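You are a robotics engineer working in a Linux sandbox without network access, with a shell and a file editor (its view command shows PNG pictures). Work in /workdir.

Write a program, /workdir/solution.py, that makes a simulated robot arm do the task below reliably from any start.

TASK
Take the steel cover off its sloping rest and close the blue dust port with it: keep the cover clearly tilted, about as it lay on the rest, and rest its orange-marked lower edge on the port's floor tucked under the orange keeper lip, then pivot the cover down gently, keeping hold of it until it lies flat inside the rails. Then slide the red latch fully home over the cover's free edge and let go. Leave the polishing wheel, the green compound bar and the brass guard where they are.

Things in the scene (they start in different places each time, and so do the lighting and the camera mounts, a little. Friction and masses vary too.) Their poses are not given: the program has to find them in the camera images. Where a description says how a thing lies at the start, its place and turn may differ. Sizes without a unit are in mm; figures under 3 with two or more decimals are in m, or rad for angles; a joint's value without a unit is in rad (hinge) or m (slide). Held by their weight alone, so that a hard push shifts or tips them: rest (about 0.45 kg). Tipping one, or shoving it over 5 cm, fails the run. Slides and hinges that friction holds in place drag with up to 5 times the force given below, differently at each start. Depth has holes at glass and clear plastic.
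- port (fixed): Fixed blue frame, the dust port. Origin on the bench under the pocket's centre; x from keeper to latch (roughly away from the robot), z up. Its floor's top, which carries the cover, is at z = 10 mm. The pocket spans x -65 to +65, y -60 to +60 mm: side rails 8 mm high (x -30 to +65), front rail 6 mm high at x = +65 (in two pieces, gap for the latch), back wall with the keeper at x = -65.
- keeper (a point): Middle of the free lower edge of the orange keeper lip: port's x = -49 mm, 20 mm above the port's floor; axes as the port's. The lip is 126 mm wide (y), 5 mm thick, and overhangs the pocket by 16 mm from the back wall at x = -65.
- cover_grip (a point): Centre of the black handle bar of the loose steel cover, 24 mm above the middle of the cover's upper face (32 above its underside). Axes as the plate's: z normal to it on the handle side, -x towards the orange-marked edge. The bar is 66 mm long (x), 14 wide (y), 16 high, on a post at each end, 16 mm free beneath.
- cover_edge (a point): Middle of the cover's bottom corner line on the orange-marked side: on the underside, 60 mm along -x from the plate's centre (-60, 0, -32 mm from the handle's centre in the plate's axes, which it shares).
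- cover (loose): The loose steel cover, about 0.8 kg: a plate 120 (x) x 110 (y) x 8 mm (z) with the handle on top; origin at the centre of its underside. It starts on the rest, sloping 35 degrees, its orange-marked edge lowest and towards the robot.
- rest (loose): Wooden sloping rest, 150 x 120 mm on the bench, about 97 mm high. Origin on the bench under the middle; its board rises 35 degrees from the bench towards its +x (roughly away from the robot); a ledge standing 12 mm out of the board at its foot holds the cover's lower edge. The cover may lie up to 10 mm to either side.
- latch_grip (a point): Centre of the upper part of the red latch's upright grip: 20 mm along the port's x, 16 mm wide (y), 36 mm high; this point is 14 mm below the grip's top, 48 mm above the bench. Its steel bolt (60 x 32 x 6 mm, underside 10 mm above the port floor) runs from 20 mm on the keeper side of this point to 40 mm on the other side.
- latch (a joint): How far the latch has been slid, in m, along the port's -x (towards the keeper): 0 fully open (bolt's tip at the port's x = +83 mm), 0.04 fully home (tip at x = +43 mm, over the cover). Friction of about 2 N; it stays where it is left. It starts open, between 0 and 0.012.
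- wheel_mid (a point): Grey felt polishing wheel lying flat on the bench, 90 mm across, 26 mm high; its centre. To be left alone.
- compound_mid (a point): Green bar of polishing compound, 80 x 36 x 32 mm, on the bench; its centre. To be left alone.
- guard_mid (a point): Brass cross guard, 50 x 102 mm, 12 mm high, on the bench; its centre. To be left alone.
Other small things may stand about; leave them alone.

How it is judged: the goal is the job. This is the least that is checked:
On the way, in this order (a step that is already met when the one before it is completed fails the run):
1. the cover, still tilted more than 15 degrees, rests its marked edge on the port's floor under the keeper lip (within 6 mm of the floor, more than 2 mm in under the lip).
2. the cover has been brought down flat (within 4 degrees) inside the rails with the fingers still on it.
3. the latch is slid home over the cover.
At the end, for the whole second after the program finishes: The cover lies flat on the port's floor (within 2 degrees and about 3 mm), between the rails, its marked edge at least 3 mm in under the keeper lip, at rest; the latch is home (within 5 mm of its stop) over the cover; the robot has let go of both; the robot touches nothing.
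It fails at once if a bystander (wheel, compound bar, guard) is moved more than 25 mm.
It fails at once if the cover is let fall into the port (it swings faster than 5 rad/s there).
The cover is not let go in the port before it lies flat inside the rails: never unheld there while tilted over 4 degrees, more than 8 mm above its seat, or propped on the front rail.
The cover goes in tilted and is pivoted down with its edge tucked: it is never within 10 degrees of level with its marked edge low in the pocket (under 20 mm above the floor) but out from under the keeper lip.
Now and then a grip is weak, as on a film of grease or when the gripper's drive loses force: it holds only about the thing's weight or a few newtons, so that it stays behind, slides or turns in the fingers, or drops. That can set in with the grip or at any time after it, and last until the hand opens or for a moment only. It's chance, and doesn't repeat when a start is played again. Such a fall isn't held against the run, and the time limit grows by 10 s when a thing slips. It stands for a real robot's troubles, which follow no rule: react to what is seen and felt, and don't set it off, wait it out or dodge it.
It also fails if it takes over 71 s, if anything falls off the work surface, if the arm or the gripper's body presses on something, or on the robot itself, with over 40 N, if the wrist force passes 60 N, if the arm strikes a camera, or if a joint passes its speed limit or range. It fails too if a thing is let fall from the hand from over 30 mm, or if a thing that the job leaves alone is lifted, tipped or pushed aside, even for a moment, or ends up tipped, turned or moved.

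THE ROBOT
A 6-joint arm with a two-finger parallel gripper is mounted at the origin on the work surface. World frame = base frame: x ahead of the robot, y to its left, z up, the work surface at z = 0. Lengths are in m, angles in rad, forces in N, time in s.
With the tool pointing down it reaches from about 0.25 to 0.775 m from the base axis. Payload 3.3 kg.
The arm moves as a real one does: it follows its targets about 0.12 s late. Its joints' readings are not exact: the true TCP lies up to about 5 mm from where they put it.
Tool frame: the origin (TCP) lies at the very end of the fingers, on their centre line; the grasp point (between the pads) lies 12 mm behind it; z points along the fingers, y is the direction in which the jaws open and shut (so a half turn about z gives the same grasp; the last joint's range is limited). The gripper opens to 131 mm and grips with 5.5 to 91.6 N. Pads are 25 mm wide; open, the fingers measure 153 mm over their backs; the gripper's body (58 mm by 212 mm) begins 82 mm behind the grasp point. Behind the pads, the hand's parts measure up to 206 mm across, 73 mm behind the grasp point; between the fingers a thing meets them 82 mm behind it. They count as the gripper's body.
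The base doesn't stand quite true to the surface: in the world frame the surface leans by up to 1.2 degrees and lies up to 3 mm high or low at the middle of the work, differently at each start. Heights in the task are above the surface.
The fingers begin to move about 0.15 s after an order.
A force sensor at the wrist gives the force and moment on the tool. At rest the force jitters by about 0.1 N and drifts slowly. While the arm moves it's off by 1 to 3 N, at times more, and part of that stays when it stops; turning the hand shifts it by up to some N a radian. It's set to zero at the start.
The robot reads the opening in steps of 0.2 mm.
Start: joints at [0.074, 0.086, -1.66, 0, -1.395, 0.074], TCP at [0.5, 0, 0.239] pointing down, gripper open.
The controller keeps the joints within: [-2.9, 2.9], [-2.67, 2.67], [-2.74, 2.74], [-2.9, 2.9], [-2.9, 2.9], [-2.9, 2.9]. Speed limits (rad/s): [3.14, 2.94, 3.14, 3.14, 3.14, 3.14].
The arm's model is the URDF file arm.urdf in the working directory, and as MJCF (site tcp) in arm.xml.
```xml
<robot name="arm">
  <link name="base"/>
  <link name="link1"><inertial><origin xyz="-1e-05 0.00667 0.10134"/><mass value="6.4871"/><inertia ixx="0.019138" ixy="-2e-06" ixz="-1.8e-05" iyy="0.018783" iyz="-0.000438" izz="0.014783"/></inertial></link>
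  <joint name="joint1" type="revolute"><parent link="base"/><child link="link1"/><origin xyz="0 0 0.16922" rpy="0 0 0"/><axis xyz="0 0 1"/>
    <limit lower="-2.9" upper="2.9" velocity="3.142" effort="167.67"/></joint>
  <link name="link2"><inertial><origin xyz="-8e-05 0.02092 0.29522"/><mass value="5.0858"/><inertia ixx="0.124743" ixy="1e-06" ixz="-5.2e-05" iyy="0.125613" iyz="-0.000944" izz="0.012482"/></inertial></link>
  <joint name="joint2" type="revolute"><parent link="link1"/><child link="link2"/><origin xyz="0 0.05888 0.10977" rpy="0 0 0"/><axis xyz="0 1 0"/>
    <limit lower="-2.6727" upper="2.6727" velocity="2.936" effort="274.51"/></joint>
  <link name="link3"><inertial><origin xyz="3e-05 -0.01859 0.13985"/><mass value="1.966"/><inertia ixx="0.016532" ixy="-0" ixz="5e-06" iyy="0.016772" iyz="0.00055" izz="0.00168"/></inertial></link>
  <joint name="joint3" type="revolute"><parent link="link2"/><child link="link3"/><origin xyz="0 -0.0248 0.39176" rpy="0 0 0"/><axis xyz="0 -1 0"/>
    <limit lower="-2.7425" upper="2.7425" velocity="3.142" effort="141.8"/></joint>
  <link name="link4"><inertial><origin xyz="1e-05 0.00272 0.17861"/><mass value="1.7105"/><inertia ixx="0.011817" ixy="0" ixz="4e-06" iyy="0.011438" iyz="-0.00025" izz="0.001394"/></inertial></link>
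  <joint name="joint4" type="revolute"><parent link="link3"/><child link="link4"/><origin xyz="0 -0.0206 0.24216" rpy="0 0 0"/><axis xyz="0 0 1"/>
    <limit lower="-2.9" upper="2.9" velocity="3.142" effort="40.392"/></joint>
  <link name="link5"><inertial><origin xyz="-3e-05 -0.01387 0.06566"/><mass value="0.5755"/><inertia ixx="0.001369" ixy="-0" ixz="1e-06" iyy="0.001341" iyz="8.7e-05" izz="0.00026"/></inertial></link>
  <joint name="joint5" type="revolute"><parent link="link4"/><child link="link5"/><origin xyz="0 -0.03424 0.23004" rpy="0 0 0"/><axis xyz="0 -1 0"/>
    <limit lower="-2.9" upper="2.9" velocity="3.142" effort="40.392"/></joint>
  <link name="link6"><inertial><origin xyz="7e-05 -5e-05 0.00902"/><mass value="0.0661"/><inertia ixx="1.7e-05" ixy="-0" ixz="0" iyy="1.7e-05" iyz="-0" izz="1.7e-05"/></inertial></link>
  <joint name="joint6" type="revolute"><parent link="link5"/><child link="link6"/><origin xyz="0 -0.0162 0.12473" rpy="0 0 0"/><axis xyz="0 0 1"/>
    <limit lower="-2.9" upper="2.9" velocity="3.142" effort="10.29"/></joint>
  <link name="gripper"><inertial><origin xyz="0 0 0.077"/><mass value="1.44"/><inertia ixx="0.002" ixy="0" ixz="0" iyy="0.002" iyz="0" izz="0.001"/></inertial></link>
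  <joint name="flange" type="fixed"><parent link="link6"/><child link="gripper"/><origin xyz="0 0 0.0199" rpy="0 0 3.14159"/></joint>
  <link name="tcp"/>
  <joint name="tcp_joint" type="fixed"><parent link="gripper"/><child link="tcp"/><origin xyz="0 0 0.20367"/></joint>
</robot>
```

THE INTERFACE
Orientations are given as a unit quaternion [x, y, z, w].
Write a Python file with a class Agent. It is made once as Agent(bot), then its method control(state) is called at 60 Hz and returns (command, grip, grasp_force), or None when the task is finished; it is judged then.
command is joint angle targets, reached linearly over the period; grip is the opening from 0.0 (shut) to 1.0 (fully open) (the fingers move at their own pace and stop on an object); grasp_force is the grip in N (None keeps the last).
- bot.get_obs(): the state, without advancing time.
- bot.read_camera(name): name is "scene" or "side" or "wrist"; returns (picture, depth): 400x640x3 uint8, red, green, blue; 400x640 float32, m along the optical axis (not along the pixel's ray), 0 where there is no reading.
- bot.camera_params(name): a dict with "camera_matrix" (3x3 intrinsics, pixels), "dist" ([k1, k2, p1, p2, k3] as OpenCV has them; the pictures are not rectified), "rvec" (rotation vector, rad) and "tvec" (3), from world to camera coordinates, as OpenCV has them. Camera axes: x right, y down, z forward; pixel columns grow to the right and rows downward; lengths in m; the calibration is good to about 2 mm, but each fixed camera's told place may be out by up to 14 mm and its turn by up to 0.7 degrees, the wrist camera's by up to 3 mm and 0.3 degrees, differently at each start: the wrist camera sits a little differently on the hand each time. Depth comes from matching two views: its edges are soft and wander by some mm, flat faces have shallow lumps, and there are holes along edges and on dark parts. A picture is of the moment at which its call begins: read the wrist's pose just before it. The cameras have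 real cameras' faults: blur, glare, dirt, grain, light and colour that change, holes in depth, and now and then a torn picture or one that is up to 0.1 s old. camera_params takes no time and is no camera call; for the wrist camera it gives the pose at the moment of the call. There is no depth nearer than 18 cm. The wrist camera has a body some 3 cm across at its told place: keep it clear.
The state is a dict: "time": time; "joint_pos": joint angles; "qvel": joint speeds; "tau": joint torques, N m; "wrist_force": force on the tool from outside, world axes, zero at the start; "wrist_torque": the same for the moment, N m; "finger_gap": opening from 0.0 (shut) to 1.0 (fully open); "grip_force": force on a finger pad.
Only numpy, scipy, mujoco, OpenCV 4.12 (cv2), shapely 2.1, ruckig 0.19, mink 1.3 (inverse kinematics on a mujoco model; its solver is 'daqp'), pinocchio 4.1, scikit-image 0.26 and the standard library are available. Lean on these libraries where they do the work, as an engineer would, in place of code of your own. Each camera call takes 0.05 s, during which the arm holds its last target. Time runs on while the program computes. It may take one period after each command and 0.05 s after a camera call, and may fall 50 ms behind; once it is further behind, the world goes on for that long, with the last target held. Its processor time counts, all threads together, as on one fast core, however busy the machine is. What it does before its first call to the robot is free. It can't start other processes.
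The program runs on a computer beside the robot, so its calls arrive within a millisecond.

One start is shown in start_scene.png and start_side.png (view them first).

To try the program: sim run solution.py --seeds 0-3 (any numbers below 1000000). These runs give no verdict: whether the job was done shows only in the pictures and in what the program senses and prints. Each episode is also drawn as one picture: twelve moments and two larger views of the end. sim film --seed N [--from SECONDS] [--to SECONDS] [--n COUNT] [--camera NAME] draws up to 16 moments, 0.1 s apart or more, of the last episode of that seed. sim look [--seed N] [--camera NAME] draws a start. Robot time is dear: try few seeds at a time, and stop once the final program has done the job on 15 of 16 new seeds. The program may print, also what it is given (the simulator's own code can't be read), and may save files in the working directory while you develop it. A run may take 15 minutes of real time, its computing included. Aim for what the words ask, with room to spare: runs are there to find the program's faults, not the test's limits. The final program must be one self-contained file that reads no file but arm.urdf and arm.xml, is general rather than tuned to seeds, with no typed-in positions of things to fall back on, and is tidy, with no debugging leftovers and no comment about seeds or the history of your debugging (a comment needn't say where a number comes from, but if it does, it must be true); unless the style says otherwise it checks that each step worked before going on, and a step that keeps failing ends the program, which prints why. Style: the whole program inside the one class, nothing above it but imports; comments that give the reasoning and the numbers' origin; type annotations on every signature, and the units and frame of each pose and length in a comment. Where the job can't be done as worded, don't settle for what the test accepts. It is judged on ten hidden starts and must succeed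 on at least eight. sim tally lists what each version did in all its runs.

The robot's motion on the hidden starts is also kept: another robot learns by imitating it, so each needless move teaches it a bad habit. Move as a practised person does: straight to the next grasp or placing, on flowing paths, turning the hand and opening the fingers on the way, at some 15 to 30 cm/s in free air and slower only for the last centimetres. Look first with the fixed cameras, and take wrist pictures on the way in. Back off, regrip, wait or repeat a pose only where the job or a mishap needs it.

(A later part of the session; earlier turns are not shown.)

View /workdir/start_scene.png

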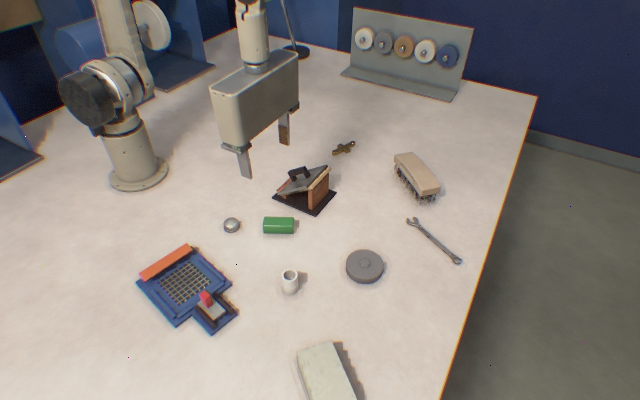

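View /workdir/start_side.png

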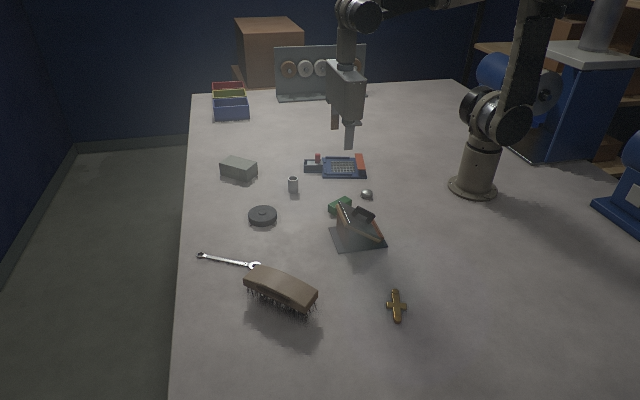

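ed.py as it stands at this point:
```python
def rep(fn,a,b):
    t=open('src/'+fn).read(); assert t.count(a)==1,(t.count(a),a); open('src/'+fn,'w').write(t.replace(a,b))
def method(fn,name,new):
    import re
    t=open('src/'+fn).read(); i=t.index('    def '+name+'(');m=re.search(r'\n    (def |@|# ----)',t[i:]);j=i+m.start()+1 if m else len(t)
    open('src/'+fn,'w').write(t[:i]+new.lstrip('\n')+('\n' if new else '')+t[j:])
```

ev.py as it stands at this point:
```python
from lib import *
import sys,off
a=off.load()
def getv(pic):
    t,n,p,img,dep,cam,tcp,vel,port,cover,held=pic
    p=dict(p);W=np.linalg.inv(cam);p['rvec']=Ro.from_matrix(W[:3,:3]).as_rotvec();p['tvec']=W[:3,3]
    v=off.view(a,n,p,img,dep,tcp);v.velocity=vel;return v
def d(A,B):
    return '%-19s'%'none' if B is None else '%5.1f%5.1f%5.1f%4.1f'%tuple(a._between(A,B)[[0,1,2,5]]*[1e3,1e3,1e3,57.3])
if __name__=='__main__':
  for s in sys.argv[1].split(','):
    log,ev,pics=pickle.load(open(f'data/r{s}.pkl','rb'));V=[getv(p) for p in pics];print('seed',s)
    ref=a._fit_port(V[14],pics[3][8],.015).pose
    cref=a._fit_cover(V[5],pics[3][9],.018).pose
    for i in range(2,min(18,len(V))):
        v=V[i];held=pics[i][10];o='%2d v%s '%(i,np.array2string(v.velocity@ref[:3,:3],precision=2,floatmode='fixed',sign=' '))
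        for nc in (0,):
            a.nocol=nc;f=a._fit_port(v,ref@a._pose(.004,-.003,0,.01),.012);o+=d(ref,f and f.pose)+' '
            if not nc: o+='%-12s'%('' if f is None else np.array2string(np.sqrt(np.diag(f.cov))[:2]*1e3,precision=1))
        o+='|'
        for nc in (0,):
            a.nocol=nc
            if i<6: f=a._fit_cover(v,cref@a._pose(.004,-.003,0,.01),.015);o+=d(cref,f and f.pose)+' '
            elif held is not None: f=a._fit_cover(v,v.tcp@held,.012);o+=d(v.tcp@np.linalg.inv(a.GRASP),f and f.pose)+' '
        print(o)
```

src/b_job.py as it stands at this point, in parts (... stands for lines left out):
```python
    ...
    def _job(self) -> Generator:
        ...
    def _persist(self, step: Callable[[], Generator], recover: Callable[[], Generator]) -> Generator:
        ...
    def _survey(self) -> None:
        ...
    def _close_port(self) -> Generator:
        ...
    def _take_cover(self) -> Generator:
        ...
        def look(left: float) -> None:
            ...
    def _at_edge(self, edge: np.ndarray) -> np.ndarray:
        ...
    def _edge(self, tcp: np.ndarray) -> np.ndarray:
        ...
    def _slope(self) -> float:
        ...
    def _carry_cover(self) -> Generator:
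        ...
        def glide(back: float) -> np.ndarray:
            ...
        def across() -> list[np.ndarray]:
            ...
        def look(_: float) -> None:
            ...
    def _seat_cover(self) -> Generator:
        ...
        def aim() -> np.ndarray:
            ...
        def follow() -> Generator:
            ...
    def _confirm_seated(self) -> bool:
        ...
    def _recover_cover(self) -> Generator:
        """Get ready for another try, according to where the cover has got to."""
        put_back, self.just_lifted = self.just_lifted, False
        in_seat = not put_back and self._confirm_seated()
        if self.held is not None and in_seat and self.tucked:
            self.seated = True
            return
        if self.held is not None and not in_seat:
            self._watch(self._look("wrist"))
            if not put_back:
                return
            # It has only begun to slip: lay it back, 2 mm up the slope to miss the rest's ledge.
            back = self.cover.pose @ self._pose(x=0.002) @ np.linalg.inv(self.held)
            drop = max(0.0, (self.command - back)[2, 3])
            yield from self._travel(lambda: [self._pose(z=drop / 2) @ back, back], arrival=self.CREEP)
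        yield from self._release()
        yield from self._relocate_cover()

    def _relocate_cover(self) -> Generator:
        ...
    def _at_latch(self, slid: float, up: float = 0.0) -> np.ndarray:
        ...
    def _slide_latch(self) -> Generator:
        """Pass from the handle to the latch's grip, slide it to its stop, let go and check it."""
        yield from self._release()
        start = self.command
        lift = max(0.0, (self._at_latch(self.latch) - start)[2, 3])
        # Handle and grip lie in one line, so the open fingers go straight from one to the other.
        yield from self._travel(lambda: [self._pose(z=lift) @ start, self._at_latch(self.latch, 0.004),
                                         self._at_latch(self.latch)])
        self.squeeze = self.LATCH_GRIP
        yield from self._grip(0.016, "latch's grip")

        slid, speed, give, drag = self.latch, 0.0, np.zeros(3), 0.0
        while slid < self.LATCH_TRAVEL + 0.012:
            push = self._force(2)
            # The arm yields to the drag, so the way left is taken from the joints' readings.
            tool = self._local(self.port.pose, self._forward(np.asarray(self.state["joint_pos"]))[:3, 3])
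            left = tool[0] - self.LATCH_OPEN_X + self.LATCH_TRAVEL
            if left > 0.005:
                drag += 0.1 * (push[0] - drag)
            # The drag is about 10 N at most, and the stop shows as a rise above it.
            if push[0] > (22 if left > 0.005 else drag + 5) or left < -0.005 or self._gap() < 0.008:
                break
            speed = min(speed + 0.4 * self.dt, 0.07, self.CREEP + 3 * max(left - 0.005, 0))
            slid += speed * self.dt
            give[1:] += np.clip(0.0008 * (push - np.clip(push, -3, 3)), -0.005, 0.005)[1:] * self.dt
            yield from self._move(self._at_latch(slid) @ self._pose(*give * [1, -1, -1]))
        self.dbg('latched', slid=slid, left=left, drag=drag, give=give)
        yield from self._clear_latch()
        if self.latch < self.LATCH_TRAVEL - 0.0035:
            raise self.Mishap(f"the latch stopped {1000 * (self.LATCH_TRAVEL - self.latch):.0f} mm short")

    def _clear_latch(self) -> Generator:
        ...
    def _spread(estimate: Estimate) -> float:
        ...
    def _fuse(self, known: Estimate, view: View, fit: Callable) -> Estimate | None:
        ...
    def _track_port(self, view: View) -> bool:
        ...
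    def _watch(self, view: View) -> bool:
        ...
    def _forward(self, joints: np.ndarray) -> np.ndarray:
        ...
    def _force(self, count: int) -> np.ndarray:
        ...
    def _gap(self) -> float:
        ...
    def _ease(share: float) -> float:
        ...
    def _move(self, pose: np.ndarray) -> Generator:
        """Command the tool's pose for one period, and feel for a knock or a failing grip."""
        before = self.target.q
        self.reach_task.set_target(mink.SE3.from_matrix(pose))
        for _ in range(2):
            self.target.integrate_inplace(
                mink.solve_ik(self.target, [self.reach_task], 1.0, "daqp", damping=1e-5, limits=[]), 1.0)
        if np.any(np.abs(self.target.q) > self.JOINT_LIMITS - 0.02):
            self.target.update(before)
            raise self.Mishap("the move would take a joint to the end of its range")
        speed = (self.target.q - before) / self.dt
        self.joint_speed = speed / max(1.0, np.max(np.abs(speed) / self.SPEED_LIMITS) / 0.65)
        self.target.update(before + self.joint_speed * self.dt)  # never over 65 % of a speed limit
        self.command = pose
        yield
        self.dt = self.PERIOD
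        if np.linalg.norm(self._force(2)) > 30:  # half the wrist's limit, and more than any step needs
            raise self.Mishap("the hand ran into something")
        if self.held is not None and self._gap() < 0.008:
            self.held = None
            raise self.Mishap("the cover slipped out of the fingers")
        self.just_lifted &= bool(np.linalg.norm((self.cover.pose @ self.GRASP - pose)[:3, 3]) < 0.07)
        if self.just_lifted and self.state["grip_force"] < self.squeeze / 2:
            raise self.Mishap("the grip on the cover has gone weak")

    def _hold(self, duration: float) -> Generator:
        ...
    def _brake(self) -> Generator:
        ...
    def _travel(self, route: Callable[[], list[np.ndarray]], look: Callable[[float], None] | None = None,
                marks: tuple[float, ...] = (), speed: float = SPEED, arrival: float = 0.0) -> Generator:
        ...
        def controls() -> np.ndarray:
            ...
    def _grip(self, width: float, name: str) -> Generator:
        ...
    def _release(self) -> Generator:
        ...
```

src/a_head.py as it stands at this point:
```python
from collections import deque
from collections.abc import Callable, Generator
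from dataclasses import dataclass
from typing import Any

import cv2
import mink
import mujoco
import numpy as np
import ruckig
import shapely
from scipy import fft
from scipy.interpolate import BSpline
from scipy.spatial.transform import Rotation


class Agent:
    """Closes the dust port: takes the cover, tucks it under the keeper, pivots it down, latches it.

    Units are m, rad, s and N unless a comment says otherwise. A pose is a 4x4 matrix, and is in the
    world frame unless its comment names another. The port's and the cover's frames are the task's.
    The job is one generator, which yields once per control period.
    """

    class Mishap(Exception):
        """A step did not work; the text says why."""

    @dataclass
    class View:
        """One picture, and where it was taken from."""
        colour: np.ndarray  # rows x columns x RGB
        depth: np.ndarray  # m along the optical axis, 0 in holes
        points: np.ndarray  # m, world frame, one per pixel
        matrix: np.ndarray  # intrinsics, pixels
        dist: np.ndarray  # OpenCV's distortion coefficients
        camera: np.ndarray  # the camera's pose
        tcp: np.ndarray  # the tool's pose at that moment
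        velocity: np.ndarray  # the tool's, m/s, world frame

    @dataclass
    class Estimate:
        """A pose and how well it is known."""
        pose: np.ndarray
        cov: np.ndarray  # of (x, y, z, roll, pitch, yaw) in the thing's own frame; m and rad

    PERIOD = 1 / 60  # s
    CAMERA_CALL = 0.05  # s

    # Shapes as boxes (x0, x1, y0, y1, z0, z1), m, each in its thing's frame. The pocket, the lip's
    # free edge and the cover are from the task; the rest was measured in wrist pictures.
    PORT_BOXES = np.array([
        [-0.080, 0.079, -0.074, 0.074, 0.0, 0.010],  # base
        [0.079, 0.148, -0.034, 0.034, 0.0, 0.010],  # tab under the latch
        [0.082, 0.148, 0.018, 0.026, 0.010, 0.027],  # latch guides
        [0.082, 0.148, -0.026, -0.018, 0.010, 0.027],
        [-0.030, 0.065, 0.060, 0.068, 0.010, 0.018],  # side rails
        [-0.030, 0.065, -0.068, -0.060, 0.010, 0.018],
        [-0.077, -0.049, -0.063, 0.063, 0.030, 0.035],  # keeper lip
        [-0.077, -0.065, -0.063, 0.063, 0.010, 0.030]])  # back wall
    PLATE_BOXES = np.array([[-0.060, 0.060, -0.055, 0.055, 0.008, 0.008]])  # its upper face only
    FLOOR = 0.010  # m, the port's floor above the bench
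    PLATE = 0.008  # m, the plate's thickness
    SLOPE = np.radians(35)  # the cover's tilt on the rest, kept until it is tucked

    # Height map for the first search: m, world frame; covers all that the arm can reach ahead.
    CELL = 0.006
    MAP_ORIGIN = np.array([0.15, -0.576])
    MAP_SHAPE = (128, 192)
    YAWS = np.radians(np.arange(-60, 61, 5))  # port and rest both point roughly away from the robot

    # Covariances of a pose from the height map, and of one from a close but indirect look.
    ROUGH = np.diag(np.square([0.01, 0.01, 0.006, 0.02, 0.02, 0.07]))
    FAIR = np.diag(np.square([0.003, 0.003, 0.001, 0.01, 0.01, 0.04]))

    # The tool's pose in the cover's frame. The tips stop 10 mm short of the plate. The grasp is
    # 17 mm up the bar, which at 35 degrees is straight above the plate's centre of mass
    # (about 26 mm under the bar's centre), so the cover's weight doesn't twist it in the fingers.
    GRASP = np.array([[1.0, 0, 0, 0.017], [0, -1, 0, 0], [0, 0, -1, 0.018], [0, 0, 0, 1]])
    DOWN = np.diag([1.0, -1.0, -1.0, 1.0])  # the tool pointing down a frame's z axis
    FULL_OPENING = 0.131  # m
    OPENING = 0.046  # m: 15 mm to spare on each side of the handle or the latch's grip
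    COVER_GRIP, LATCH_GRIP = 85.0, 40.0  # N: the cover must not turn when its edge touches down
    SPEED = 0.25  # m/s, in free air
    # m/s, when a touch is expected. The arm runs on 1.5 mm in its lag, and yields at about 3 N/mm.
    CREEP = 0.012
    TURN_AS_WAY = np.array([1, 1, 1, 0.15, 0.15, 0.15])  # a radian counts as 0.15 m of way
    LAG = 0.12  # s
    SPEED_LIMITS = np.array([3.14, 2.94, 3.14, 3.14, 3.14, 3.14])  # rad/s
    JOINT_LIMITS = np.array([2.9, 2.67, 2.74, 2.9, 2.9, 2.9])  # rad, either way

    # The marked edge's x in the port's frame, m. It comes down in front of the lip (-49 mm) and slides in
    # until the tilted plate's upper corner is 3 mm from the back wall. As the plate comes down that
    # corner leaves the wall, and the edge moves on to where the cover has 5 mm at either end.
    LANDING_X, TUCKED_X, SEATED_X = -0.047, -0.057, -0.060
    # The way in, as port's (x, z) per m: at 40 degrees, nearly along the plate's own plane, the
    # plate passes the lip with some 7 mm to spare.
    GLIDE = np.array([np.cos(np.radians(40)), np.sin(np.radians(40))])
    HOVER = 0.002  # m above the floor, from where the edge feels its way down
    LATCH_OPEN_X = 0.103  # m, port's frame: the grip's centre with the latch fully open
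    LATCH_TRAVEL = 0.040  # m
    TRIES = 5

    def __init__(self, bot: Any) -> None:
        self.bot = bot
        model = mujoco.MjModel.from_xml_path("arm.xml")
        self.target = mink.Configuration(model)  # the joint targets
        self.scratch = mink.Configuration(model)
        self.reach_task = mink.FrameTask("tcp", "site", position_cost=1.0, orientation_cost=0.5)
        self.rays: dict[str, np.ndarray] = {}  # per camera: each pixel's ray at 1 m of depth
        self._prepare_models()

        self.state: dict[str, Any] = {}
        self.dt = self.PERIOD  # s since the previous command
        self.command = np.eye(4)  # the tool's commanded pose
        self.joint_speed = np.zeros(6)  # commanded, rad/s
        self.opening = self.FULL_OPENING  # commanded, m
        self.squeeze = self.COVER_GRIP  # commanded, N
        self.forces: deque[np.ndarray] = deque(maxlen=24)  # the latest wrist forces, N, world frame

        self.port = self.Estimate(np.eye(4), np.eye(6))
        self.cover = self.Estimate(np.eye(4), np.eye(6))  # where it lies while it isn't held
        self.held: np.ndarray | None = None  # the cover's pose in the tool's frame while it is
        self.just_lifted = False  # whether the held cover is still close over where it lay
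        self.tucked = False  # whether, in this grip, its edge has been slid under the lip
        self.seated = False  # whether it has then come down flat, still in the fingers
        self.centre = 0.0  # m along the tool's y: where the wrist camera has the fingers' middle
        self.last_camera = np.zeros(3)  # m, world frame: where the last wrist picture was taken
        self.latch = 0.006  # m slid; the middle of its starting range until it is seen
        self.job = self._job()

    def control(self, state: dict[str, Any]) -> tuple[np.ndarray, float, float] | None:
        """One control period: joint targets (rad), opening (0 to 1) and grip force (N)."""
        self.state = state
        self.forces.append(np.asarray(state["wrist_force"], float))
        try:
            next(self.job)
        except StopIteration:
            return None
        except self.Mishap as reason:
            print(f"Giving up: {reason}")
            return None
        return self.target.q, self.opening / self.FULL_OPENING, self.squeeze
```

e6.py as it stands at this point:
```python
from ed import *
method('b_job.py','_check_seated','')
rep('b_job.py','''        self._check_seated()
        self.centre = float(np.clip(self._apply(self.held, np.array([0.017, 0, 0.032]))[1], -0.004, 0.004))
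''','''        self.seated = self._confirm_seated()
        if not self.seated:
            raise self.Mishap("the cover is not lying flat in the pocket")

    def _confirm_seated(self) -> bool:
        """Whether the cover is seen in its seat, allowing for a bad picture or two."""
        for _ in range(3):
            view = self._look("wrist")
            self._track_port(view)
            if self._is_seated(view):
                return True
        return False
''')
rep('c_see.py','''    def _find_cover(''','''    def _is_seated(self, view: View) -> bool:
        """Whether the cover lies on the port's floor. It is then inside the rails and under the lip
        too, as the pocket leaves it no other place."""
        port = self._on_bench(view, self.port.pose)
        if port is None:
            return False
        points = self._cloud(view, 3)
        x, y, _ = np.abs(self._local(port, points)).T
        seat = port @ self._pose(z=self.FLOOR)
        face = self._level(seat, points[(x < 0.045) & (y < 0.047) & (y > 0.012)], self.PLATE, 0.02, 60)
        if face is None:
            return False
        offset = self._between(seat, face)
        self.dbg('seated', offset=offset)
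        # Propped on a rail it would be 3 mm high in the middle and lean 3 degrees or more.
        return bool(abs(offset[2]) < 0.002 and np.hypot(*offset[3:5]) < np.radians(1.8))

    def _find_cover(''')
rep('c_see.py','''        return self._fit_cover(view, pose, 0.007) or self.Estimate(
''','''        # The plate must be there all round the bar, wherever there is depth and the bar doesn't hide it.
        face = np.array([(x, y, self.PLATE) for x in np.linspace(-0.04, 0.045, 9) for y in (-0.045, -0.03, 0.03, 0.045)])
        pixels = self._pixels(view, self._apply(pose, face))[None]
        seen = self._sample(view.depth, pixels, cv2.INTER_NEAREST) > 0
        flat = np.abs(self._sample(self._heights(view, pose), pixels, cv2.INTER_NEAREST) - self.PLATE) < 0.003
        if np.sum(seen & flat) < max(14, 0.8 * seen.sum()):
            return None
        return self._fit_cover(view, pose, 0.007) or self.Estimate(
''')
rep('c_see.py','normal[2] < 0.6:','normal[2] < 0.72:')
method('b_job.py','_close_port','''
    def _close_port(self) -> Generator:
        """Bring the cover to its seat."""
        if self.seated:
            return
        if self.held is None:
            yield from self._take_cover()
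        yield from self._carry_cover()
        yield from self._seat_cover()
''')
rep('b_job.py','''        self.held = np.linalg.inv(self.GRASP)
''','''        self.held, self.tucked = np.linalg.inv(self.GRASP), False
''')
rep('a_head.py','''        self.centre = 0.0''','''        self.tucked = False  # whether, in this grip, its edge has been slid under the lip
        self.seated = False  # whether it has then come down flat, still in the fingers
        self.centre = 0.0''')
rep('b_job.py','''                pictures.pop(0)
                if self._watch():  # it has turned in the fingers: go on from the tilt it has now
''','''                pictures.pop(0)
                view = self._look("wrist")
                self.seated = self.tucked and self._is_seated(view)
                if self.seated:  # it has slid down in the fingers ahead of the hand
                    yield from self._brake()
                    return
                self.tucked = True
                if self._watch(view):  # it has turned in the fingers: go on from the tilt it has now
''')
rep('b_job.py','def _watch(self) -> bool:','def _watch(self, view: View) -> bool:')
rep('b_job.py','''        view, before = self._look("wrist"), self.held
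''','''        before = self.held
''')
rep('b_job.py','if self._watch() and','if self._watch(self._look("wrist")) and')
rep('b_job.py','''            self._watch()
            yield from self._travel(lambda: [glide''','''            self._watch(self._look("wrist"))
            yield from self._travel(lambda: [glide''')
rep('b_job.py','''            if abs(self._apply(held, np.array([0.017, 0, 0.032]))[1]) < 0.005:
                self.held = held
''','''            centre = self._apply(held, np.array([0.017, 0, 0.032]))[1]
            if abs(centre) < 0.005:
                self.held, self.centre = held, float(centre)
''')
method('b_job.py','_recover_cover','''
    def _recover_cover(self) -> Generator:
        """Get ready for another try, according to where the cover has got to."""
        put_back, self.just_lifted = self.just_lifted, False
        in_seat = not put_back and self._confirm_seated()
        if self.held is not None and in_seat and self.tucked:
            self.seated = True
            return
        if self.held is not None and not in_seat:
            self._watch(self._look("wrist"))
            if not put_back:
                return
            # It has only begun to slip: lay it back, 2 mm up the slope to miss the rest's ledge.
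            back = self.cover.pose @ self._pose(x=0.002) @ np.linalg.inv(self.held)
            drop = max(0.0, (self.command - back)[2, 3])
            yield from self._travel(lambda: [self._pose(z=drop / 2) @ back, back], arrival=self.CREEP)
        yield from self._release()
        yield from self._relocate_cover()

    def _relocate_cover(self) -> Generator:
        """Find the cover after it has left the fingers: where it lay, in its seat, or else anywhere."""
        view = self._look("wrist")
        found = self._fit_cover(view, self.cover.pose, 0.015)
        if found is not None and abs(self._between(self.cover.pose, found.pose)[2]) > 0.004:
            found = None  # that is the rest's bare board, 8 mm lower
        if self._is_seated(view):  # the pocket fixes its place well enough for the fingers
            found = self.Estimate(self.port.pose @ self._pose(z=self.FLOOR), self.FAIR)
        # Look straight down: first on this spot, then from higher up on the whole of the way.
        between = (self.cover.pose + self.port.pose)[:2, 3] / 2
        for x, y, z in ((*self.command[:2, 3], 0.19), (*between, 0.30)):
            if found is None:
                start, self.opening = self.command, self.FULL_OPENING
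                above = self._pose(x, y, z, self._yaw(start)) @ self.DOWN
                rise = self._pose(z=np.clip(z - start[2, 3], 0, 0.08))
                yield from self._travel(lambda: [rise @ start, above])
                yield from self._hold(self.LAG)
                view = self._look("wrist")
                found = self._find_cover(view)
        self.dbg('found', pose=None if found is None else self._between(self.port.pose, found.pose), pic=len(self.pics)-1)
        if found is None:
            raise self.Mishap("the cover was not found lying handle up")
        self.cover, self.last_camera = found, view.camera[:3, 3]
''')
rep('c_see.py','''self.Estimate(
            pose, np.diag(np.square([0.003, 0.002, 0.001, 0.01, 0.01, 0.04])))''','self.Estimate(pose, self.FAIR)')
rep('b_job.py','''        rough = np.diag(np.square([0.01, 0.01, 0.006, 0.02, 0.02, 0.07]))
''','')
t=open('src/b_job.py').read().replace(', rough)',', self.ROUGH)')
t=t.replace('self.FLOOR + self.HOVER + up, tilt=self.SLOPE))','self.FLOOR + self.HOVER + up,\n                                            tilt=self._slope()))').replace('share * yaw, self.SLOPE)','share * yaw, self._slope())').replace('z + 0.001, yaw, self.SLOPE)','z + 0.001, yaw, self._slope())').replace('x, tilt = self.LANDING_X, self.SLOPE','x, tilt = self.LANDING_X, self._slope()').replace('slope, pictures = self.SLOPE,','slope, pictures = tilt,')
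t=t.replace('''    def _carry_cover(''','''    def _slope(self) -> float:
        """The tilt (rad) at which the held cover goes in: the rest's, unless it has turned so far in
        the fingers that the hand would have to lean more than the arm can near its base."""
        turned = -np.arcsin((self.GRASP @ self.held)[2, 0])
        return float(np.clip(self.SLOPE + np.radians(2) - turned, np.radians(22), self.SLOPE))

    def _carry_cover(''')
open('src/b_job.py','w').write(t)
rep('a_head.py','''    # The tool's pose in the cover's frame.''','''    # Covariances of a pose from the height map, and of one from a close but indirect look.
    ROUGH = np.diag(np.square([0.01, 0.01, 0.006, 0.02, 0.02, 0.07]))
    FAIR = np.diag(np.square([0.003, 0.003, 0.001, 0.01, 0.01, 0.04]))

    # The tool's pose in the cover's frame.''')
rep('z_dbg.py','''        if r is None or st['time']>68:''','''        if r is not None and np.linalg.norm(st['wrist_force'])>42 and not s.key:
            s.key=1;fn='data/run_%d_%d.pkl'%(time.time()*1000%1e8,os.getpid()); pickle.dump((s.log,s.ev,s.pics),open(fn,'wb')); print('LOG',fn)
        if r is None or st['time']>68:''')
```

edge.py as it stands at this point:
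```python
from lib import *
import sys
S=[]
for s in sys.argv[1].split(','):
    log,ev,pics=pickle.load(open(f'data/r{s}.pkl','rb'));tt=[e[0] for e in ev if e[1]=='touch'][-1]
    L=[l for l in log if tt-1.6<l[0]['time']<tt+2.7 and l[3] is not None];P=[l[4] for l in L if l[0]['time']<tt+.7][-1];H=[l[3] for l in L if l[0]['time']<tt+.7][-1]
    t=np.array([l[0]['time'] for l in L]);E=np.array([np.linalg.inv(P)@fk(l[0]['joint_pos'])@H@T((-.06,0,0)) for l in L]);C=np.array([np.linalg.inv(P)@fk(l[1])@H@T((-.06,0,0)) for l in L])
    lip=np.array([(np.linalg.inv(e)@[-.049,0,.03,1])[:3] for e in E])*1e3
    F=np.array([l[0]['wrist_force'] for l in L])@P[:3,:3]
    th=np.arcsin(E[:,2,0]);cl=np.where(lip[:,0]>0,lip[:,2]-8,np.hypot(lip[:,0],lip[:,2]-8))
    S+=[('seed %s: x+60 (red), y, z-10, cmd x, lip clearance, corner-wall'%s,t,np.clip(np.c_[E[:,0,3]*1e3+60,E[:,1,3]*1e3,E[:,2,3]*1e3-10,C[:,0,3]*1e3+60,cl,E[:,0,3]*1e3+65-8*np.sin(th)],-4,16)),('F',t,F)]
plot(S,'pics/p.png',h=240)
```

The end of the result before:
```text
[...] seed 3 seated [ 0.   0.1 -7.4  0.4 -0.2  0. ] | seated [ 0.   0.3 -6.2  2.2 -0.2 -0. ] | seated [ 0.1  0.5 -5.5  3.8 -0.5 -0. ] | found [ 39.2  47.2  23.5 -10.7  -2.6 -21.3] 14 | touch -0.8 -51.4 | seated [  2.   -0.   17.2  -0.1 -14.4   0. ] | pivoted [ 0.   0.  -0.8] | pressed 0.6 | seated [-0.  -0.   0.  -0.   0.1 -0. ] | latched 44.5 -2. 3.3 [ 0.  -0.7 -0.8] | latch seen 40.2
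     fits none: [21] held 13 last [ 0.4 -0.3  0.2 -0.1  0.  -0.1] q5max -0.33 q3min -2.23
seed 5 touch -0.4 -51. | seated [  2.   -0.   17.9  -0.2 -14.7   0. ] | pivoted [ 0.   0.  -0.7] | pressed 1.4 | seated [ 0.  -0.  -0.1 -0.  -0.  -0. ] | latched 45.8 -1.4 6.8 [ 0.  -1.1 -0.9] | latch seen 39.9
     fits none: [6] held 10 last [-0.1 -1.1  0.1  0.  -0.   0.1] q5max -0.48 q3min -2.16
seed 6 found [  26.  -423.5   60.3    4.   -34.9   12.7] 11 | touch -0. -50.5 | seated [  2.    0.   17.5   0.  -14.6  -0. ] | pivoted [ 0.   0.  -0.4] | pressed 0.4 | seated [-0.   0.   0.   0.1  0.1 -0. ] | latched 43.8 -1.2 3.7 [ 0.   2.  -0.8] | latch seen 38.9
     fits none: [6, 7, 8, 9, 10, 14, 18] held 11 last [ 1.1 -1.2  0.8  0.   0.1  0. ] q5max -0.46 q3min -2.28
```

```bash
cd /workdir; cat > e8.py <<'E'
from ed import *
rep('b_job.py','''        in_seat = not put_back and''','''        if self._gap() < self.EMPTY:
            self.held = None
        in_seat = not put_back and''')
rep('a_head.py','''    COVER_GRIP, LATCH''','''    EMPTY = 0.008  # m: fingers closer than this hold neither the handle (14 mm) nor the latch (16 mm)
    COVER_GRIP, LATCH''')
t=open('src/b_job.py').read().replace('self._gap() < 0.008','self._gap() < self.EMPTY');open('src/b_job.py','w').write(t)
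rep('b_job.py','self.latch, 0.0, np.zeros(3), 0.0','self.latch, 0.0, np.zeros(3), 10.0')
E
python e8.py
cat > clr.py <<'E'
from ev import *
for s in [2,4,5,8,9]:
    log,ev,pics=pickle.load(open(f'data/r{s}.pkl','rb'));P=log[-1][4];C=pics[5][9]
    pts=np.vstack([a._cloud(getv(p),3) for p in pics[2:4]]);L=a._local(P,pts);Lc=a._local(C,pts)
    tcp=pics[2][6];pts=pts[(L[:,2]>.008)&(L[:,2]<.09)&(np.linalg.norm(Lc,axis=1)>.115)&((abs(L[:,0]-.035)>.13)|(abs(L[:,1])>.09))]
    best=[]
    for l in log:
        if l[3] is None: continue
        M=fk(l[0]['joint_pos'])@l[3];q=a._local(M,pts)-[0,0,.004];dd=np.sort(np.linalg.norm(np.maximum(abs(q)-[.06,.055,.004],0),axis=1))[3]
        e=np.linalg.inv(P)@M@T((-.06,0,0));best.append((dd,l[0]['time'],*e[:3,3]))
    print(s,np.array(min(best)))
    if s==2: print(np.array(best)[::12][:16])
E
python clr.py; cat src/b_job.py | grep -v self.dbg
```

```text
2 [ 0.0764  3.1417 -0.0281 -0.5604  0.0207]
[[ 0.0764  2.9417 -0.028  -0.5606  0.0207]
 [ 0.0764  3.1417 -0.0281 -0.5604  0.0207]
 [ 0.086   3.3417 -0.0302 -0.5584  0.0318]
 [ 0.0893  3.5917 -0.0243 -0.5385  0.0781]
 [ 0.0814  3.7917 -0.023  -0.4917  0.101 ]
 [ 0.088   3.9917 -0.0221 -0.4417  0.1086]
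 [ 0.0926  4.1917 -0.0202 -0.3921  0.1129]
 [ 0.0918  4.3917 -0.0169 -0.3415  0.1173]
 [ 0.0883  4.6417 -0.0157 -0.2776  0.1153]
 [ 0.0854  4.8417 -0.0119 -0.2281  0.1139]
 [ 0.097   5.0917 -0.0086 -0.1661  0.1094]
 [ 0.1346  5.3417 -0.0058 -0.1034  0.1007]
 [ 0.1706  5.5417 -0.0041 -0.0549  0.0858]
 [ 0.1964  5.7417 -0.0067 -0.0197  0.0618]
 [ 0.2105  5.9917 -0.0189  0.0002  0.0366]
 [ 0.2098  6.2417 -0.0338 -0.0003  0.0226]]
4 [ 0.08    5.4667 -0.0423 -0.3543  0.0295]
5 [0.0646 2.9833 0.0082 0.422  0.0279]
8 [ 0.0921  3.275  -0.0676 -0.4878  0.0226]
9 [ 0.0553  6.9083 -0.0617 -0.0004  0.0108]
    # ------------------------------------------------------------------ the job

    def _job(self) -> Generator:
        """The whole task."""
        self.target.update(np.asarray(self.state["joint_pos"], float))
        self.command = self._forward(self.target.q)
        self._survey()
        yield from self._persist(self._close_port, self._recover_cover)
        yield from self._persist(self._slide_latch, self._clear_latch)
        print("The port is closed and latched.")

    def _persist(self, step: Callable[[], Generator], recover: Callable[[], Generator]) -> Generator:
        """Run a step, recovering from its mishaps until it works or has failed TRIES times."""
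        for attempt in range(self.TRIES):
            try:
                if attempt:
                    yield from recover()
                yield from step()
                return
            except self.Mishap as reason:
                print(f"{self.state['time']:.1f} s: {reason}")
                yield from self._brake()
        raise self.Mishap(f"the same step failed {self.TRIES} times")

    def _survey(self) -> None:
        """Find the port and the cover in the height maps of all three cameras."""
        for _ in range(self.TRIES):
            views = [self._look(name) for name in ("scene", "side", "wrist")]
            maps = [found for found in map(self._relief, views) if found is not None]
            if not maps:
                continue
            bench, reliefs = maps[-1][0], [relief for _, relief in maps]
            port, port_score = self._match(reliefs, self.port_templates)
            rest, rest_score = self._match(reliefs, self.rest_templates)
            if min(port_score, rest_score) > 0.35:  # true matches score about 0.7
                break
        else:
            raise self.Mishap("the port and the cover were not both found")
        self.port = self.Estimate(bench @ port, self.ROUGH)
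        self.cover = self.Estimate(bench @ rest @ self._pose(-0.005, 0, 0.058, tilt=self.SLOPE), self.ROUGH)
        self.last_camera = views[-1].camera[:3, 3]
        self._track_port(views[-1])

    def _close_port(self) -> Generator:
        """Bring the cover to its seat."""
        if self.seated:
            return
        if self.held is None:
            yield from self._take_cover()
        yield from self._carry_cover()
        yield from self._seat_cover()

    def _take_cover(self) -> Generator:
        """Swing in over the handle, looking on the way, and grip it."""
        self.opening, self.squeeze = self.OPENING, self.COVER_GRIP
        offset = self._between(self.cover.pose @ self.GRASP, self.command)
        distance = np.linalg.norm(offset[:3])
        # Come in along the plate's normal, unless the fingers are astride the bar's line already.
        standoff = np.clip(distance / 2, 0.04, 0.12)
        astride = distance < 0.06 and abs(offset[1]) < 0.008 and abs(offset[5]) < 0.2
        backs = [0.0] if astride else [standoff, max(standoff / 2, 0.035), 0.0]

        def look(left: float) -> None:
            self._fuse(self.cover, self._look("wrist"), self._fit_cover)
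            if left < 0.05 and self._spread(self.cover) > 0.006:
                raise self.Mishap("the cover is not where it was expected")

        yield from self._travel(lambda: [self.cover.pose @ self._pose(z=back) @ self.GRASP for back in backs],
                                look, () if astride else (0.15, 0.08, 0.04), arrival=0.025)
        yield from self._grip(0.014, "handle")
        self.held, self.tucked = np.linalg.inv(self.GRASP), False

    def _at_edge(self, edge: np.ndarray) -> np.ndarray:
        """The tool's pose that puts the held cover's marked edge at a pose in the port's frame."""
        return self.port.pose @ edge @ self._pose(x=0.060) @ np.linalg.inv(self.held)

    def _edge(self, tcp: np.ndarray) -> np.ndarray:
        """Pose of the held cover's marked edge in the port's frame, for a pose of the tool."""
        return np.linalg.solve(self.port.pose, tcp @ self.held @ self._pose(x=-0.060))

    def _slope(self) -> float:
        """The tilt (rad) at which the held cover goes in: the rest's, unless it has turned so far in
        the fingers that the hand would have to lean more than the arm can near its base."""
        turned = -np.arcsin((self.GRASP @ self.held)[2, 0])
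        return float(np.clip(self.SLOPE + np.radians(2) - turned, np.radians(22), self.SLOPE))

    def _carry_cover(self) -> Generator:
        """Bring the tilted cover's edge to just over the port's floor, at the keeper lip."""
        start, edge = self.command, self._edge(self.command)
        x, y, z = edge[:3, 3]
        yaw = self._yaw(edge)

        def glide(back: float) -> np.ndarray:
            """The tool's pose `back` (m) before the end of the glide."""
            forth, up = back * self.GLIDE
            return self._at_edge(self._pose(self.LANDING_X + forth, 0, self.FLOOR + self.HOVER + up,
                                            tilt=self._slope()))

        def across() -> list[np.ndarray]:
            # Straight up off the ledge, then over at a height that clears even the rest (97 mm).
            over = [self._at_edge(self._pose(share * x, share * y, 0.12, share * yaw, self._slope()))
                    for share in (0.85, 0.15)]
            return [self._pose(z=np.clip(0.1 - z, 0.0, 0.06)) @ start, *over, glide(0.06), glide(0.025), glide(0)]

        def look(_: float) -> None:
            if self._watch(self._look("wrist")) and self.just_lifted:
                raise self.Mishap("the cover is slipping in the fingers")

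        if -0.075 < x < -0.02 and abs(y) < 0.05 and z < 0.03 and abs(yaw) < 0.6:
            # After a mishap in the pocket: tilt the cover up about its edge before drawing it back.
            swing = self._between(edge, self._pose(max(x, self.TUCKED_X + 0.004), y, z + 0.003, yaw, self._slope()))
            for share in np.linspace(0, 1, 10 + int(130 * np.linalg.norm(swing[3:]))):
                yield from self._move(self._at_edge(edge @ self._step(swing * self._ease(share))))
            self._watch(self._look("wrist"))
            yield from self._travel(lambda: [glide(0.012), glide(0.012), glide(0)], look, (0.01, 0.005),
                                    arrival=self.CREEP)
        else:
            # Pictures: on lifting; while the port shows beside the plate; and when over it.
            self.just_lifted = True
            yield from self._travel(across, look, (-0.035, 0.34, 0.26, 0.19, 0.04, 0.02, 0.008), arrival=self.CREEP)
        self.just_lifted = False
        if self._spread(self.port) > 0.005:
            raise self.Mishap("the port was not seen well enough to put the cover in")

    def _seat_cover(self) -> Generator:
        """Rest the edge on the floor, slide it under the lip, and pivot the cover down on it."""
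        give = np.array([0.0, 0.0, self.HOVER])  # m, port's frame: the edge's offset, found by touch
        x, tilt = self.LANDING_X, self._slope()

        def aim() -> np.ndarray:
            return self._at_edge(self._pose(*give + [x, 0, self.FLOOR], tilt=tilt))

        def follow() -> Generator:
            """Move to the aim, working in a picture's correction (the residue) at 3 cm/s at most."""
            size = np.linalg.norm(residue * self.TURN_AS_WAY) + 1e-9
            residue[:] *= 1 - min(0.12, 0.03 * self.PERIOD / size)
            yield from self._move(aim() @ self._step(residue))

        # The glide goes on (a change of direction would make the joints stick and then lunge) until
        # the floor gives 3 N, which is above the sensor's error at this pace. A weak grip lets the
        # cover turn instead, so it also ends 4 mm past where the floor was seen.
        residue = self._between(aim(), self.command)
        free = self._force(12)
        while self._force(2)[2] - free[2] < 3.0 and give[2] > -0.004:
            if self._force(2)[2] - free[2] < 1.0:
                free += 0.1 * (self._force(2) - free)
            x -= self.CREEP * self.PERIOD * self.GLIDE[0]
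            give[2] -= self.CREEP * self.PERIOD * self.GLIDE[1]
            yield from follow()
        give[2] += self.CREEP * self.LAG * self.GLIDE[1]
        landed = x

        # The slide takes 0.7 s; the pivot starts as it fades and peaks at about 0.55 rad/s.
        slope, pictures = tilt, [0.55, 1.1, 1.5]  # s: when tucked, then twice before the rails
        for clock in np.arange(0, 2.2, self.PERIOD):
            # Keep 2 to 5 N on the floor, and yield to the back wall and the rails.
            push = self._force(3) - free
            give += np.clip(0.0008 * (push - np.clip(push, [-6, -5, 2], [6, 5, 5])), -0.002, 0.008) * self.PERIOD
            down = self._ease((clock - 0.45) / 1.75)
            x = (landed + (self.TUCKED_X - landed) * (1 - max(1 - clock / 0.7, 0) ** 2)
                 + (self.SEATED_X - self.TUCKED_X) * down ** 2)
            tilt = slope * (1 - down)
            yield from follow()
            if pictures and clock >= pictures[0]:
                pictures.pop(0)
                view = self._look("wrist")
                self.seated = self.tucked and self._is_seated(view)
                if self.seated:  # it has slid down in the fingers ahead of the hand
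                    yield from self._brake()
                    return
                self.tucked = True
                if self._watch(view):  # it has turned in the fingers: go on from the tilt it has now
                    tilt = max(np.arcsin(self._edge(self.command)[2, 0]), 0.0)
                    slope = tilt / (1 - down)
                residue[:] = self._between(aim(), self.command)

        bottom = give[2] - 0.006
        while self._force(2)[2] - free[2] < 9.0 and give[2] > bottom:  # until the floor has the weight
            give[2] -= self.CREEP * self.PERIOD
            yield from follow()
        self.seated = self._confirm_seated()
        if not self.seated:
            raise self.Mishap("the cover is not lying flat in the pocket")

    def _confirm_seated(self) -> bool:
        """Whether the cover is seen in its seat, allowing for a bad picture or two."""
        for _ in range(3):
            view = self._look("wrist")
            self._track_port(view)
            if self._is_seated(view):
                return True
        return False

    def _recover_cover(self) -> Generator:
        """Get ready for another try, according to where the cover has got to."""
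        put_back, self.just_lifted = self.just_lifted, False
        if self._gap() < self.EMPTY:
            self.held = None
        in_seat = not put_back and self._confirm_seated()
        if self.held is not None and in_seat and self.tucked:
            self.seated = True
            return
        if self.held is not None and not in_seat:
            self._watch(self._look("wrist"))
            if not put_back:
                return
            # It has only begun to slip: lay it back, 2 mm up the slope to miss the rest's ledge.
            back = self.cover.pose @ self._pose(x=0.002) @ np.linalg.inv(self.held)
            drop = max(0.0, (self.command - back)[2, 3])
            yield from self._travel(lambda: [self._pose(z=drop / 2) @ back, back], arrival=self.CREEP)
        yield from self._release()
        yield from self._relocate_cover()

    def _relocate_cover(self) -> Generator:
        """Find the cover after it has left the fingers: where it lay, in its seat, or else anywhere."""
        view = self._look("wrist")
        found = self._fit_cover(view, self.cover.pose, 0.015)
        if found is not None and abs(self._between(self.cover.pose, found.pose)[2]) > 0.004:
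            found = None  # that is the rest's bare board, 8 mm lower
        if self._is_seated(view):  # the pocket fixes its place well enough for the fingers
            found = self.Estimate(self.port.pose @ self._pose(z=self.FLOOR), self.FAIR)
        # Look straight down: first on this spot, then from higher up on the whole of the way.
        between = (self.cover.pose + self.port.pose)[:2, 3] / 2
        for x, y, z in ((*self.command[:2, 3], 0.19), (*between, 0.30)):
            if found is None:
                start, self.opening = self.command, self.FULL_OPENING
                above = self._pose(x, y, z, self._yaw(start)) @ self.DOWN
                rise = self._pose(z=np.clip(z - start[2, 3], 0, 0.08))
                yield from self._travel(lambda: [rise @ start, above])
                yield from self._hold(self.LAG)
                view = self._look("wrist")
                found = self._find_cover(view)
        if found is None:
            raise self.Mishap("the cover was not found lying handle up")
        self.cover, self.last_camera = found, view.camera[:3, 3]

    def _at_latch(self, slid: float, up: float = 0.0) -> np.ndarray:
        """The tool's pose for the latch's grip when slid (m), and `up` (m) above that. The tips are
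        38 mm over the bench: 11 mm clear of the guides, with 24 mm of the grip between the pads."""
        return self.port.pose @ self._pose(self.LATCH_OPEN_X - slid, self.centre, 0.038 + up) @ self.DOWN

    def _slide_latch(self) -> Generator:
        """Pass from the handle to the latch's grip, slide it to its stop, let go and check it."""
        yield from self._release()
        start = self.command
        lift = max(0.0, (self._at_latch(self.latch) - start)[2, 3])
        # Handle and grip lie in one line, so the open fingers go straight from one to the other.
        yield from self._travel(lambda: [self._pose(z=lift) @ start, self._at_latch(self.latch, 0.004),
                                         self._at_latch(self.latch)])
        self.squeeze = self.LATCH_GRIP
        yield from self._grip(0.016, "latch's grip")

        slid, speed, give, drag = self.latch, 0.0, np.zeros(3), 10.0
        while slid < self.LATCH_TRAVEL + 0.012:
            push = self._force(2)
            # The arm yields to the drag, so the way left is taken from the joints' readings.
            tool = self._local(self.port.pose, self._forward(np.asarray(self.state["joint_pos"]))[:3, 3])
            left = tool[0] - self.LATCH_OPEN_X + self.LATCH_TRAVEL
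            if left > 0.005:
                drag += 0.1 * (push[0] - drag)
            # The drag is about 10 N at most, and the stop shows as a rise above it.
            if push[0] > (22 if left > 0.005 else drag + 5) or left < -0.005 or self._gap() < self.EMPTY:
                break
            speed = min(speed + 0.4 * self.dt, 0.07, self.CREEP + 3 * max(left - 0.005, 0))
            slid += speed * self.dt
            give[1:] += np.clip(0.0008 * (push - np.clip(push, -3, 3)), -0.005, 0.005)[1:] * self.dt
            yield from self._move(self._at_latch(slid) @ self._pose(*give * [1, -1, -1]))
        yield from self._clear_latch()
        if self.latch < self.LATCH_TRAVEL - 0.0035:
            raise self.Mishap(f"the latch stopped {1000 * (self.LATCH_TRAVEL - self.latch):.0f} mm short")

    def _clear_latch(self) -> Generator:
        """Let go, rise until the camera has depth on the latch's grip, and see where that is."""
        yield from self._release()
        rise = (self._at_latch(0.0, 0.07) - self.command)[2, 3]
        if rise > 0.005:
            above = self._pose(z=rise) @ self.command
            yield from self._travel(lambda: [above])
            yield from self._hold(self.LAG)
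        for _ in range(self.TRIES):
            if self._track_port(self._look("wrist")):
                return
        raise self.Mishap("the latch can't be seen")

    # ------------------------------------------------------------------ keeping track

    @staticmethod
    def _spread(estimate: Estimate) -> float:
        """Standard deviation (m) of an estimate's place, in its worse direction on its plane."""
        return float(np.sqrt(max(estimate.cov[0, 0], estimate.cov[1, 1])))

    def _fuse(self, known: Estimate, view: View, fit: Callable) -> Estimate | None:
        """Kalman update of an estimate by a wrist picture; None if the picture doesn't bear it out."""
        # The joints' errors change as the arm moves, so what was seen from elsewhere counts less.
        moved = np.linalg.norm(view.camera[:3, 3] - self.last_camera)
        self.last_camera = view.camera[:3, 3]
        known.cov = known.cov + np.diag(np.square(0.0005 + 0.012 * moved) * np.array([1, 1, 1, 4, 4, 4]))
        seen = fit(view, known.pose, float(np.clip(3 * self._spread(known), 0.012, 0.021)))
        if seen is None:
            return None
        # A picture may be a little old, which shifts what it shows along the way travelled.
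        smear = np.r_[0.02 * view.velocity @ known.pose[:3, :3], 0, 0, 0]
        inverse = np.linalg.inv(known.cov + seen.cov + np.outer(smear, smear))
        change = self._between(known.pose, seen.pose)
        if change @ inverse @ change > 20:  # beyond chance for six values
            # Either the picture or the estimate is wrong; a second picture like it will be believed.
            known.cov = known.cov + 0.25 * np.outer(change, change)
            return None
        gain = known.cov @ inverse
        known.pose, known.cov = known.pose @ self._step(gain @ change), known.cov - gain @ known.cov
        return seen

    def _track_port(self, view: View) -> bool:
        """Refine the port's pose, and the latch's place; True if that was seen."""
        seen = self._fuse(self.port, view, self._fit_port)
        if seen is None:
            return False
        x, y, z = self._local(seen.pose, self._cloud(view, 2)).T
        # The top of the latch's grip: 62 mm high, 12 mm above the seated cover's handle.
        top = x[(np.abs(z - 0.062) < 0.003) & (np.abs(y) < 0.007) & (x > 0.045) & (x < 0.122)]
        if len(top) < 12:
            return False
        near, far = np.percentile(top, [4, 96])
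        if abs(far - near - 0.018) > 0.004:  # the grip is 20 mm long; else part of it is hidden
            return False
        self.latch = float(np.clip(self.LATCH_OPEN_X - (near + far) / 2, 0, self.LATCH_TRAVEL + 0.003))
        return True

    def _watch(self, view: View) -> bool:
        """Measure the held cover and the port in one picture, so that the camera's errors cancel.

        True if the cover has shifted in the fingers.
        """
        before = self.held
        self._track_port(view)
        # A slipping cover slides down and turns about the grasp point, so such guesses are tried too.
        for sag, turn in ((0, 0), (0.012, 0), (0, -0.2), (0, 0.2), (0.01, -0.4), (0.01, 0.4), (0.01, -0.6), (0.01, 0.6)):
            guess = (self._pose(z=-sag) @ view.tcp @ self._pose(z=-0.012, tilt=turn) @ self._pose(z=0.012)) @ before
            seen = self._fit_cover(view, guess, 0.012)
            if seen is None or self._spread(seen) > 0.003:
                continue
            held = np.linalg.solve(view.tcp, seen.pose)
            # A fit that doesn't have the bar between the pads has caught on a rail, or shows a cover
            # that is falling, which the fingers will tell in a moment.
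            x, y, z = self._local(held, np.array([0, 0, -0.006]))
            if abs(x) < 0.045 and abs(y) < 0.005 and z < 0.048:
                self.held, self.centre = held, float(y)
                break
        shift = self._between(before, self.held)
        return bool(np.linalg.norm(shift[:3]) > 0.006 or np.linalg.norm(shift[3:]) > np.radians(3))

    # ------------------------------------------------------------------ moving

    def _forward(self, joints: np.ndarray) -> np.ndarray:
        """The tool's pose at the joint angles (rad)."""
        self.scratch.update(joints)
        return self.scratch.get_transform_frame_to_world("tcp", "site").as_matrix()

    def _force(self, count: int) -> np.ndarray:
        """Mean of the last `count` wrist forces, N, in the port's axes."""
        return np.mean(list(self.forces)[-count:], axis=0) @ self.port.pose[:3, :3]

    def _gap(self) -> float:
        """The fingers' opening, m."""
        return self.state["finger_gap"] * self.FULL_OPENING

    @staticmethod
    def _ease(share: float) -> float:
        """Smooth rise from 0 to 1 as share goes from 0 to 1."""
        return float(1 - np.cos(np.pi * np.clip(share, 0, 1))) / 2

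    def _move(self, pose: np.ndarray) -> Generator:
        """Command the tool's pose for one period, and feel for a knock or a failing grip."""
        before = self.target.q
        self.reach_task.set_target(mink.SE3.from_matrix(pose))
        for _ in range(2):
            self.target.integrate_inplace(
                mink.solve_ik(self.target, [self.reach_task], 1.0, "daqp", damping=1e-5, limits=[]), 1.0)
        if np.any(np.abs(self.target.q) > self.JOINT_LIMITS - 0.02):
            self.target.update(before)
            raise self.Mishap("the move would take a joint to the end of its range")
        speed = (self.target.q - before) / self.dt
        self.joint_speed = speed / max(1.0, np.max(np.abs(speed) / self.SPEED_LIMITS) / 0.65)
        self.target.update(before + self.joint_speed * self.dt)  # never over 65 % of a speed limit
        self.command = pose
        yield
        self.dt = self.PERIOD
        if np.linalg.norm(self._force(2)) > 30:  # half the wrist's limit, and more than any step needs
            raise self.Mishap("the hand ran into something")
        if self.held is not None and self._gap() < self.EMPTY:
            self.held = None
            raise self.Mishap("the cover slipped out of the fingers")
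        self.just_lifted &= bool(np.linalg.norm((self.cover.pose @ self.GRASP - pose)[:3, 3]) < 0.07)
        if self.just_lifted and self.state["grip_force"] < self.squeeze / 2:
            raise self.Mishap("the grip on the cover has gone weak")

    def _hold(self, duration: float) -> Generator:
        """Stay for a time (s)."""
        for _ in range(round(duration / self.PERIOD)):
            yield from self._move(self.command)

    def _brake(self) -> Generator:
        """Run smoothly out of whatever move was under way; if the hand is pressing, give way at once."""
        for tick in range(30):
            pressing = np.linalg.norm(self._force(2)) > 22
            if pressing:
                self.joint_speed[:] = 0
                self.target.update(np.asarray(self.state["joint_pos"], float))
            elif np.abs(self.joint_speed).max() < 0.02 and tick * self.PERIOD > self.LAG:
                break
            self.joint_speed *= 0.8
            self.target.update(np.clip(self.target.q + self.joint_speed * self.PERIOD,
                                       0.03 - self.JOINT_LIMITS, self.JOINT_LIMITS - 0.03))
            yield
        self.command, self.dt = self._forward(self.target.q), self.PERIOD

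    def _travel(self, route: Callable[[], list[np.ndarray]], look: Callable[[float], None] | None = None,
                marks: tuple[float, ...] = (), speed: float = SPEED, arrival: float = 0.0) -> Generator:
        """Follow a spline that rounds off the route's tool poses and ends at the last one.

        The route is asked for anew each period, so the path bends to what the pictures show. look is
        called, with the way left (m), as that falls below each of the marks (m); a negative mark
        counts from the start. The cruising speed and that on arrival are in m/s.
        """
        start = self.command

        def controls() -> np.ndarray:
            return np.array([np.zeros(6)] + [self._between(start, pose) for pose in route()])

        points = controls()
        eased = points.copy()
        degree = min(3, len(points) - 1)
        knots = np.r_[np.zeros(degree), np.linspace(0, 1, len(points) - degree + 1), np.ones(degree)]
        basis = BSpline(knots, np.eye(len(points)), degree)
        shares = np.linspace(0, 1, 400)
        steps = np.diff(basis(shares) @ points, axis=0) * self.TURN_AS_WAY
        way = np.r_[0, np.cumsum(np.linalg.norm(steps, axis=1) + 1e-9)]
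        pending = sorted(mark % way[-1] for mark in marks if abs(mark) < way[-1])

        planner, plan, profile = ruckig.Ruckig(1), ruckig.InputParameter(1), ruckig.Trajectory(1)
        plan.target_position, plan.max_acceleration, plan.max_jerk = [way[-1] + 0.3 * arrival], [0.6], [4.0]
        while plan.current_position[0] < way[-1] - 1e-6:
            left, pace = way[-1] - plan.current_position[0], plan.current_velocity[0]
            # Slow down for the last centimetres, and where a joint would pass half its speed limit.
            load = np.max(np.abs(self.joint_speed) / self.SPEED_LIMITS)
            limit = max(0.5 * pace / load, 0.05) if load > 0.25 else speed
            if arrival:  # braking at 0.45 m/s^2, which fades out so that the arm doesn't overshoot
                limit = min(limit, arrival + np.sqrt(0.9 * max(left - 0.06 * pace, 0) + 0.09 ** 2) - 0.09)
            plan.max_velocity = [min(speed, limit)]
            # The target stands still during a camera call, so it leads by half a call before it and
            # makes up the rest after it; the arm then hardly changes pace.
            due = bool(pending) and left < pending[-1]
            self.dt += due * self.CAMERA_CALL / 2
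            planner.calculate(plan, profile)
            plan.current_position, plan.current_velocity, plan.current_acceleration = profile.at_time(
                min(self.dt, profile.duration))
            blend = 1 - np.exp(-self.dt / 0.07)
            change = blend * (controls() - eased)
            size = np.linalg.norm(change * self.TURN_AS_WAY, axis=1, keepdims=True) + 1e-9
            eased += change * np.minimum(1, 0.05 * self.dt / size)  # corrections come in at 5 cm/s at most
            points += blend * (eased - points)
            share = np.interp(plan.current_position[0], way, shares)
            yield from self._move(start @ self._step(basis(share) @ points))
            if due:
                look(pending.pop())
                self.dt += self.CAMERA_CALL / 2

    def _grip(self, width: float, name: str) -> Generator:
        """Shut the fingers on a thing of a known width (m)."""
        self.opening = 0.0
        gaps: deque[float] = deque(maxlen=4)
        for _ in range(60):
            yield from self._move(self.command)
            gaps.append(self._gap())
            if len(gaps) == 4 and np.ptp(gaps) < 0.0003 and gaps[-1] < width + 0.003:
                break
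        if abs(self._gap() - width) > 0.003:
            raise self.Mishap(f"the fingers did not shut on the {name}")

    def _release(self) -> Generator:
        """Open the fingers until they are clear of what they held."""
        self.held, self.opening = None, self.OPENING
        for _ in range(60):
            if self._gap() > 0.022:
                return
            yield from self._move(self.command)
        raise self.Mishap("the fingers don't open")
```

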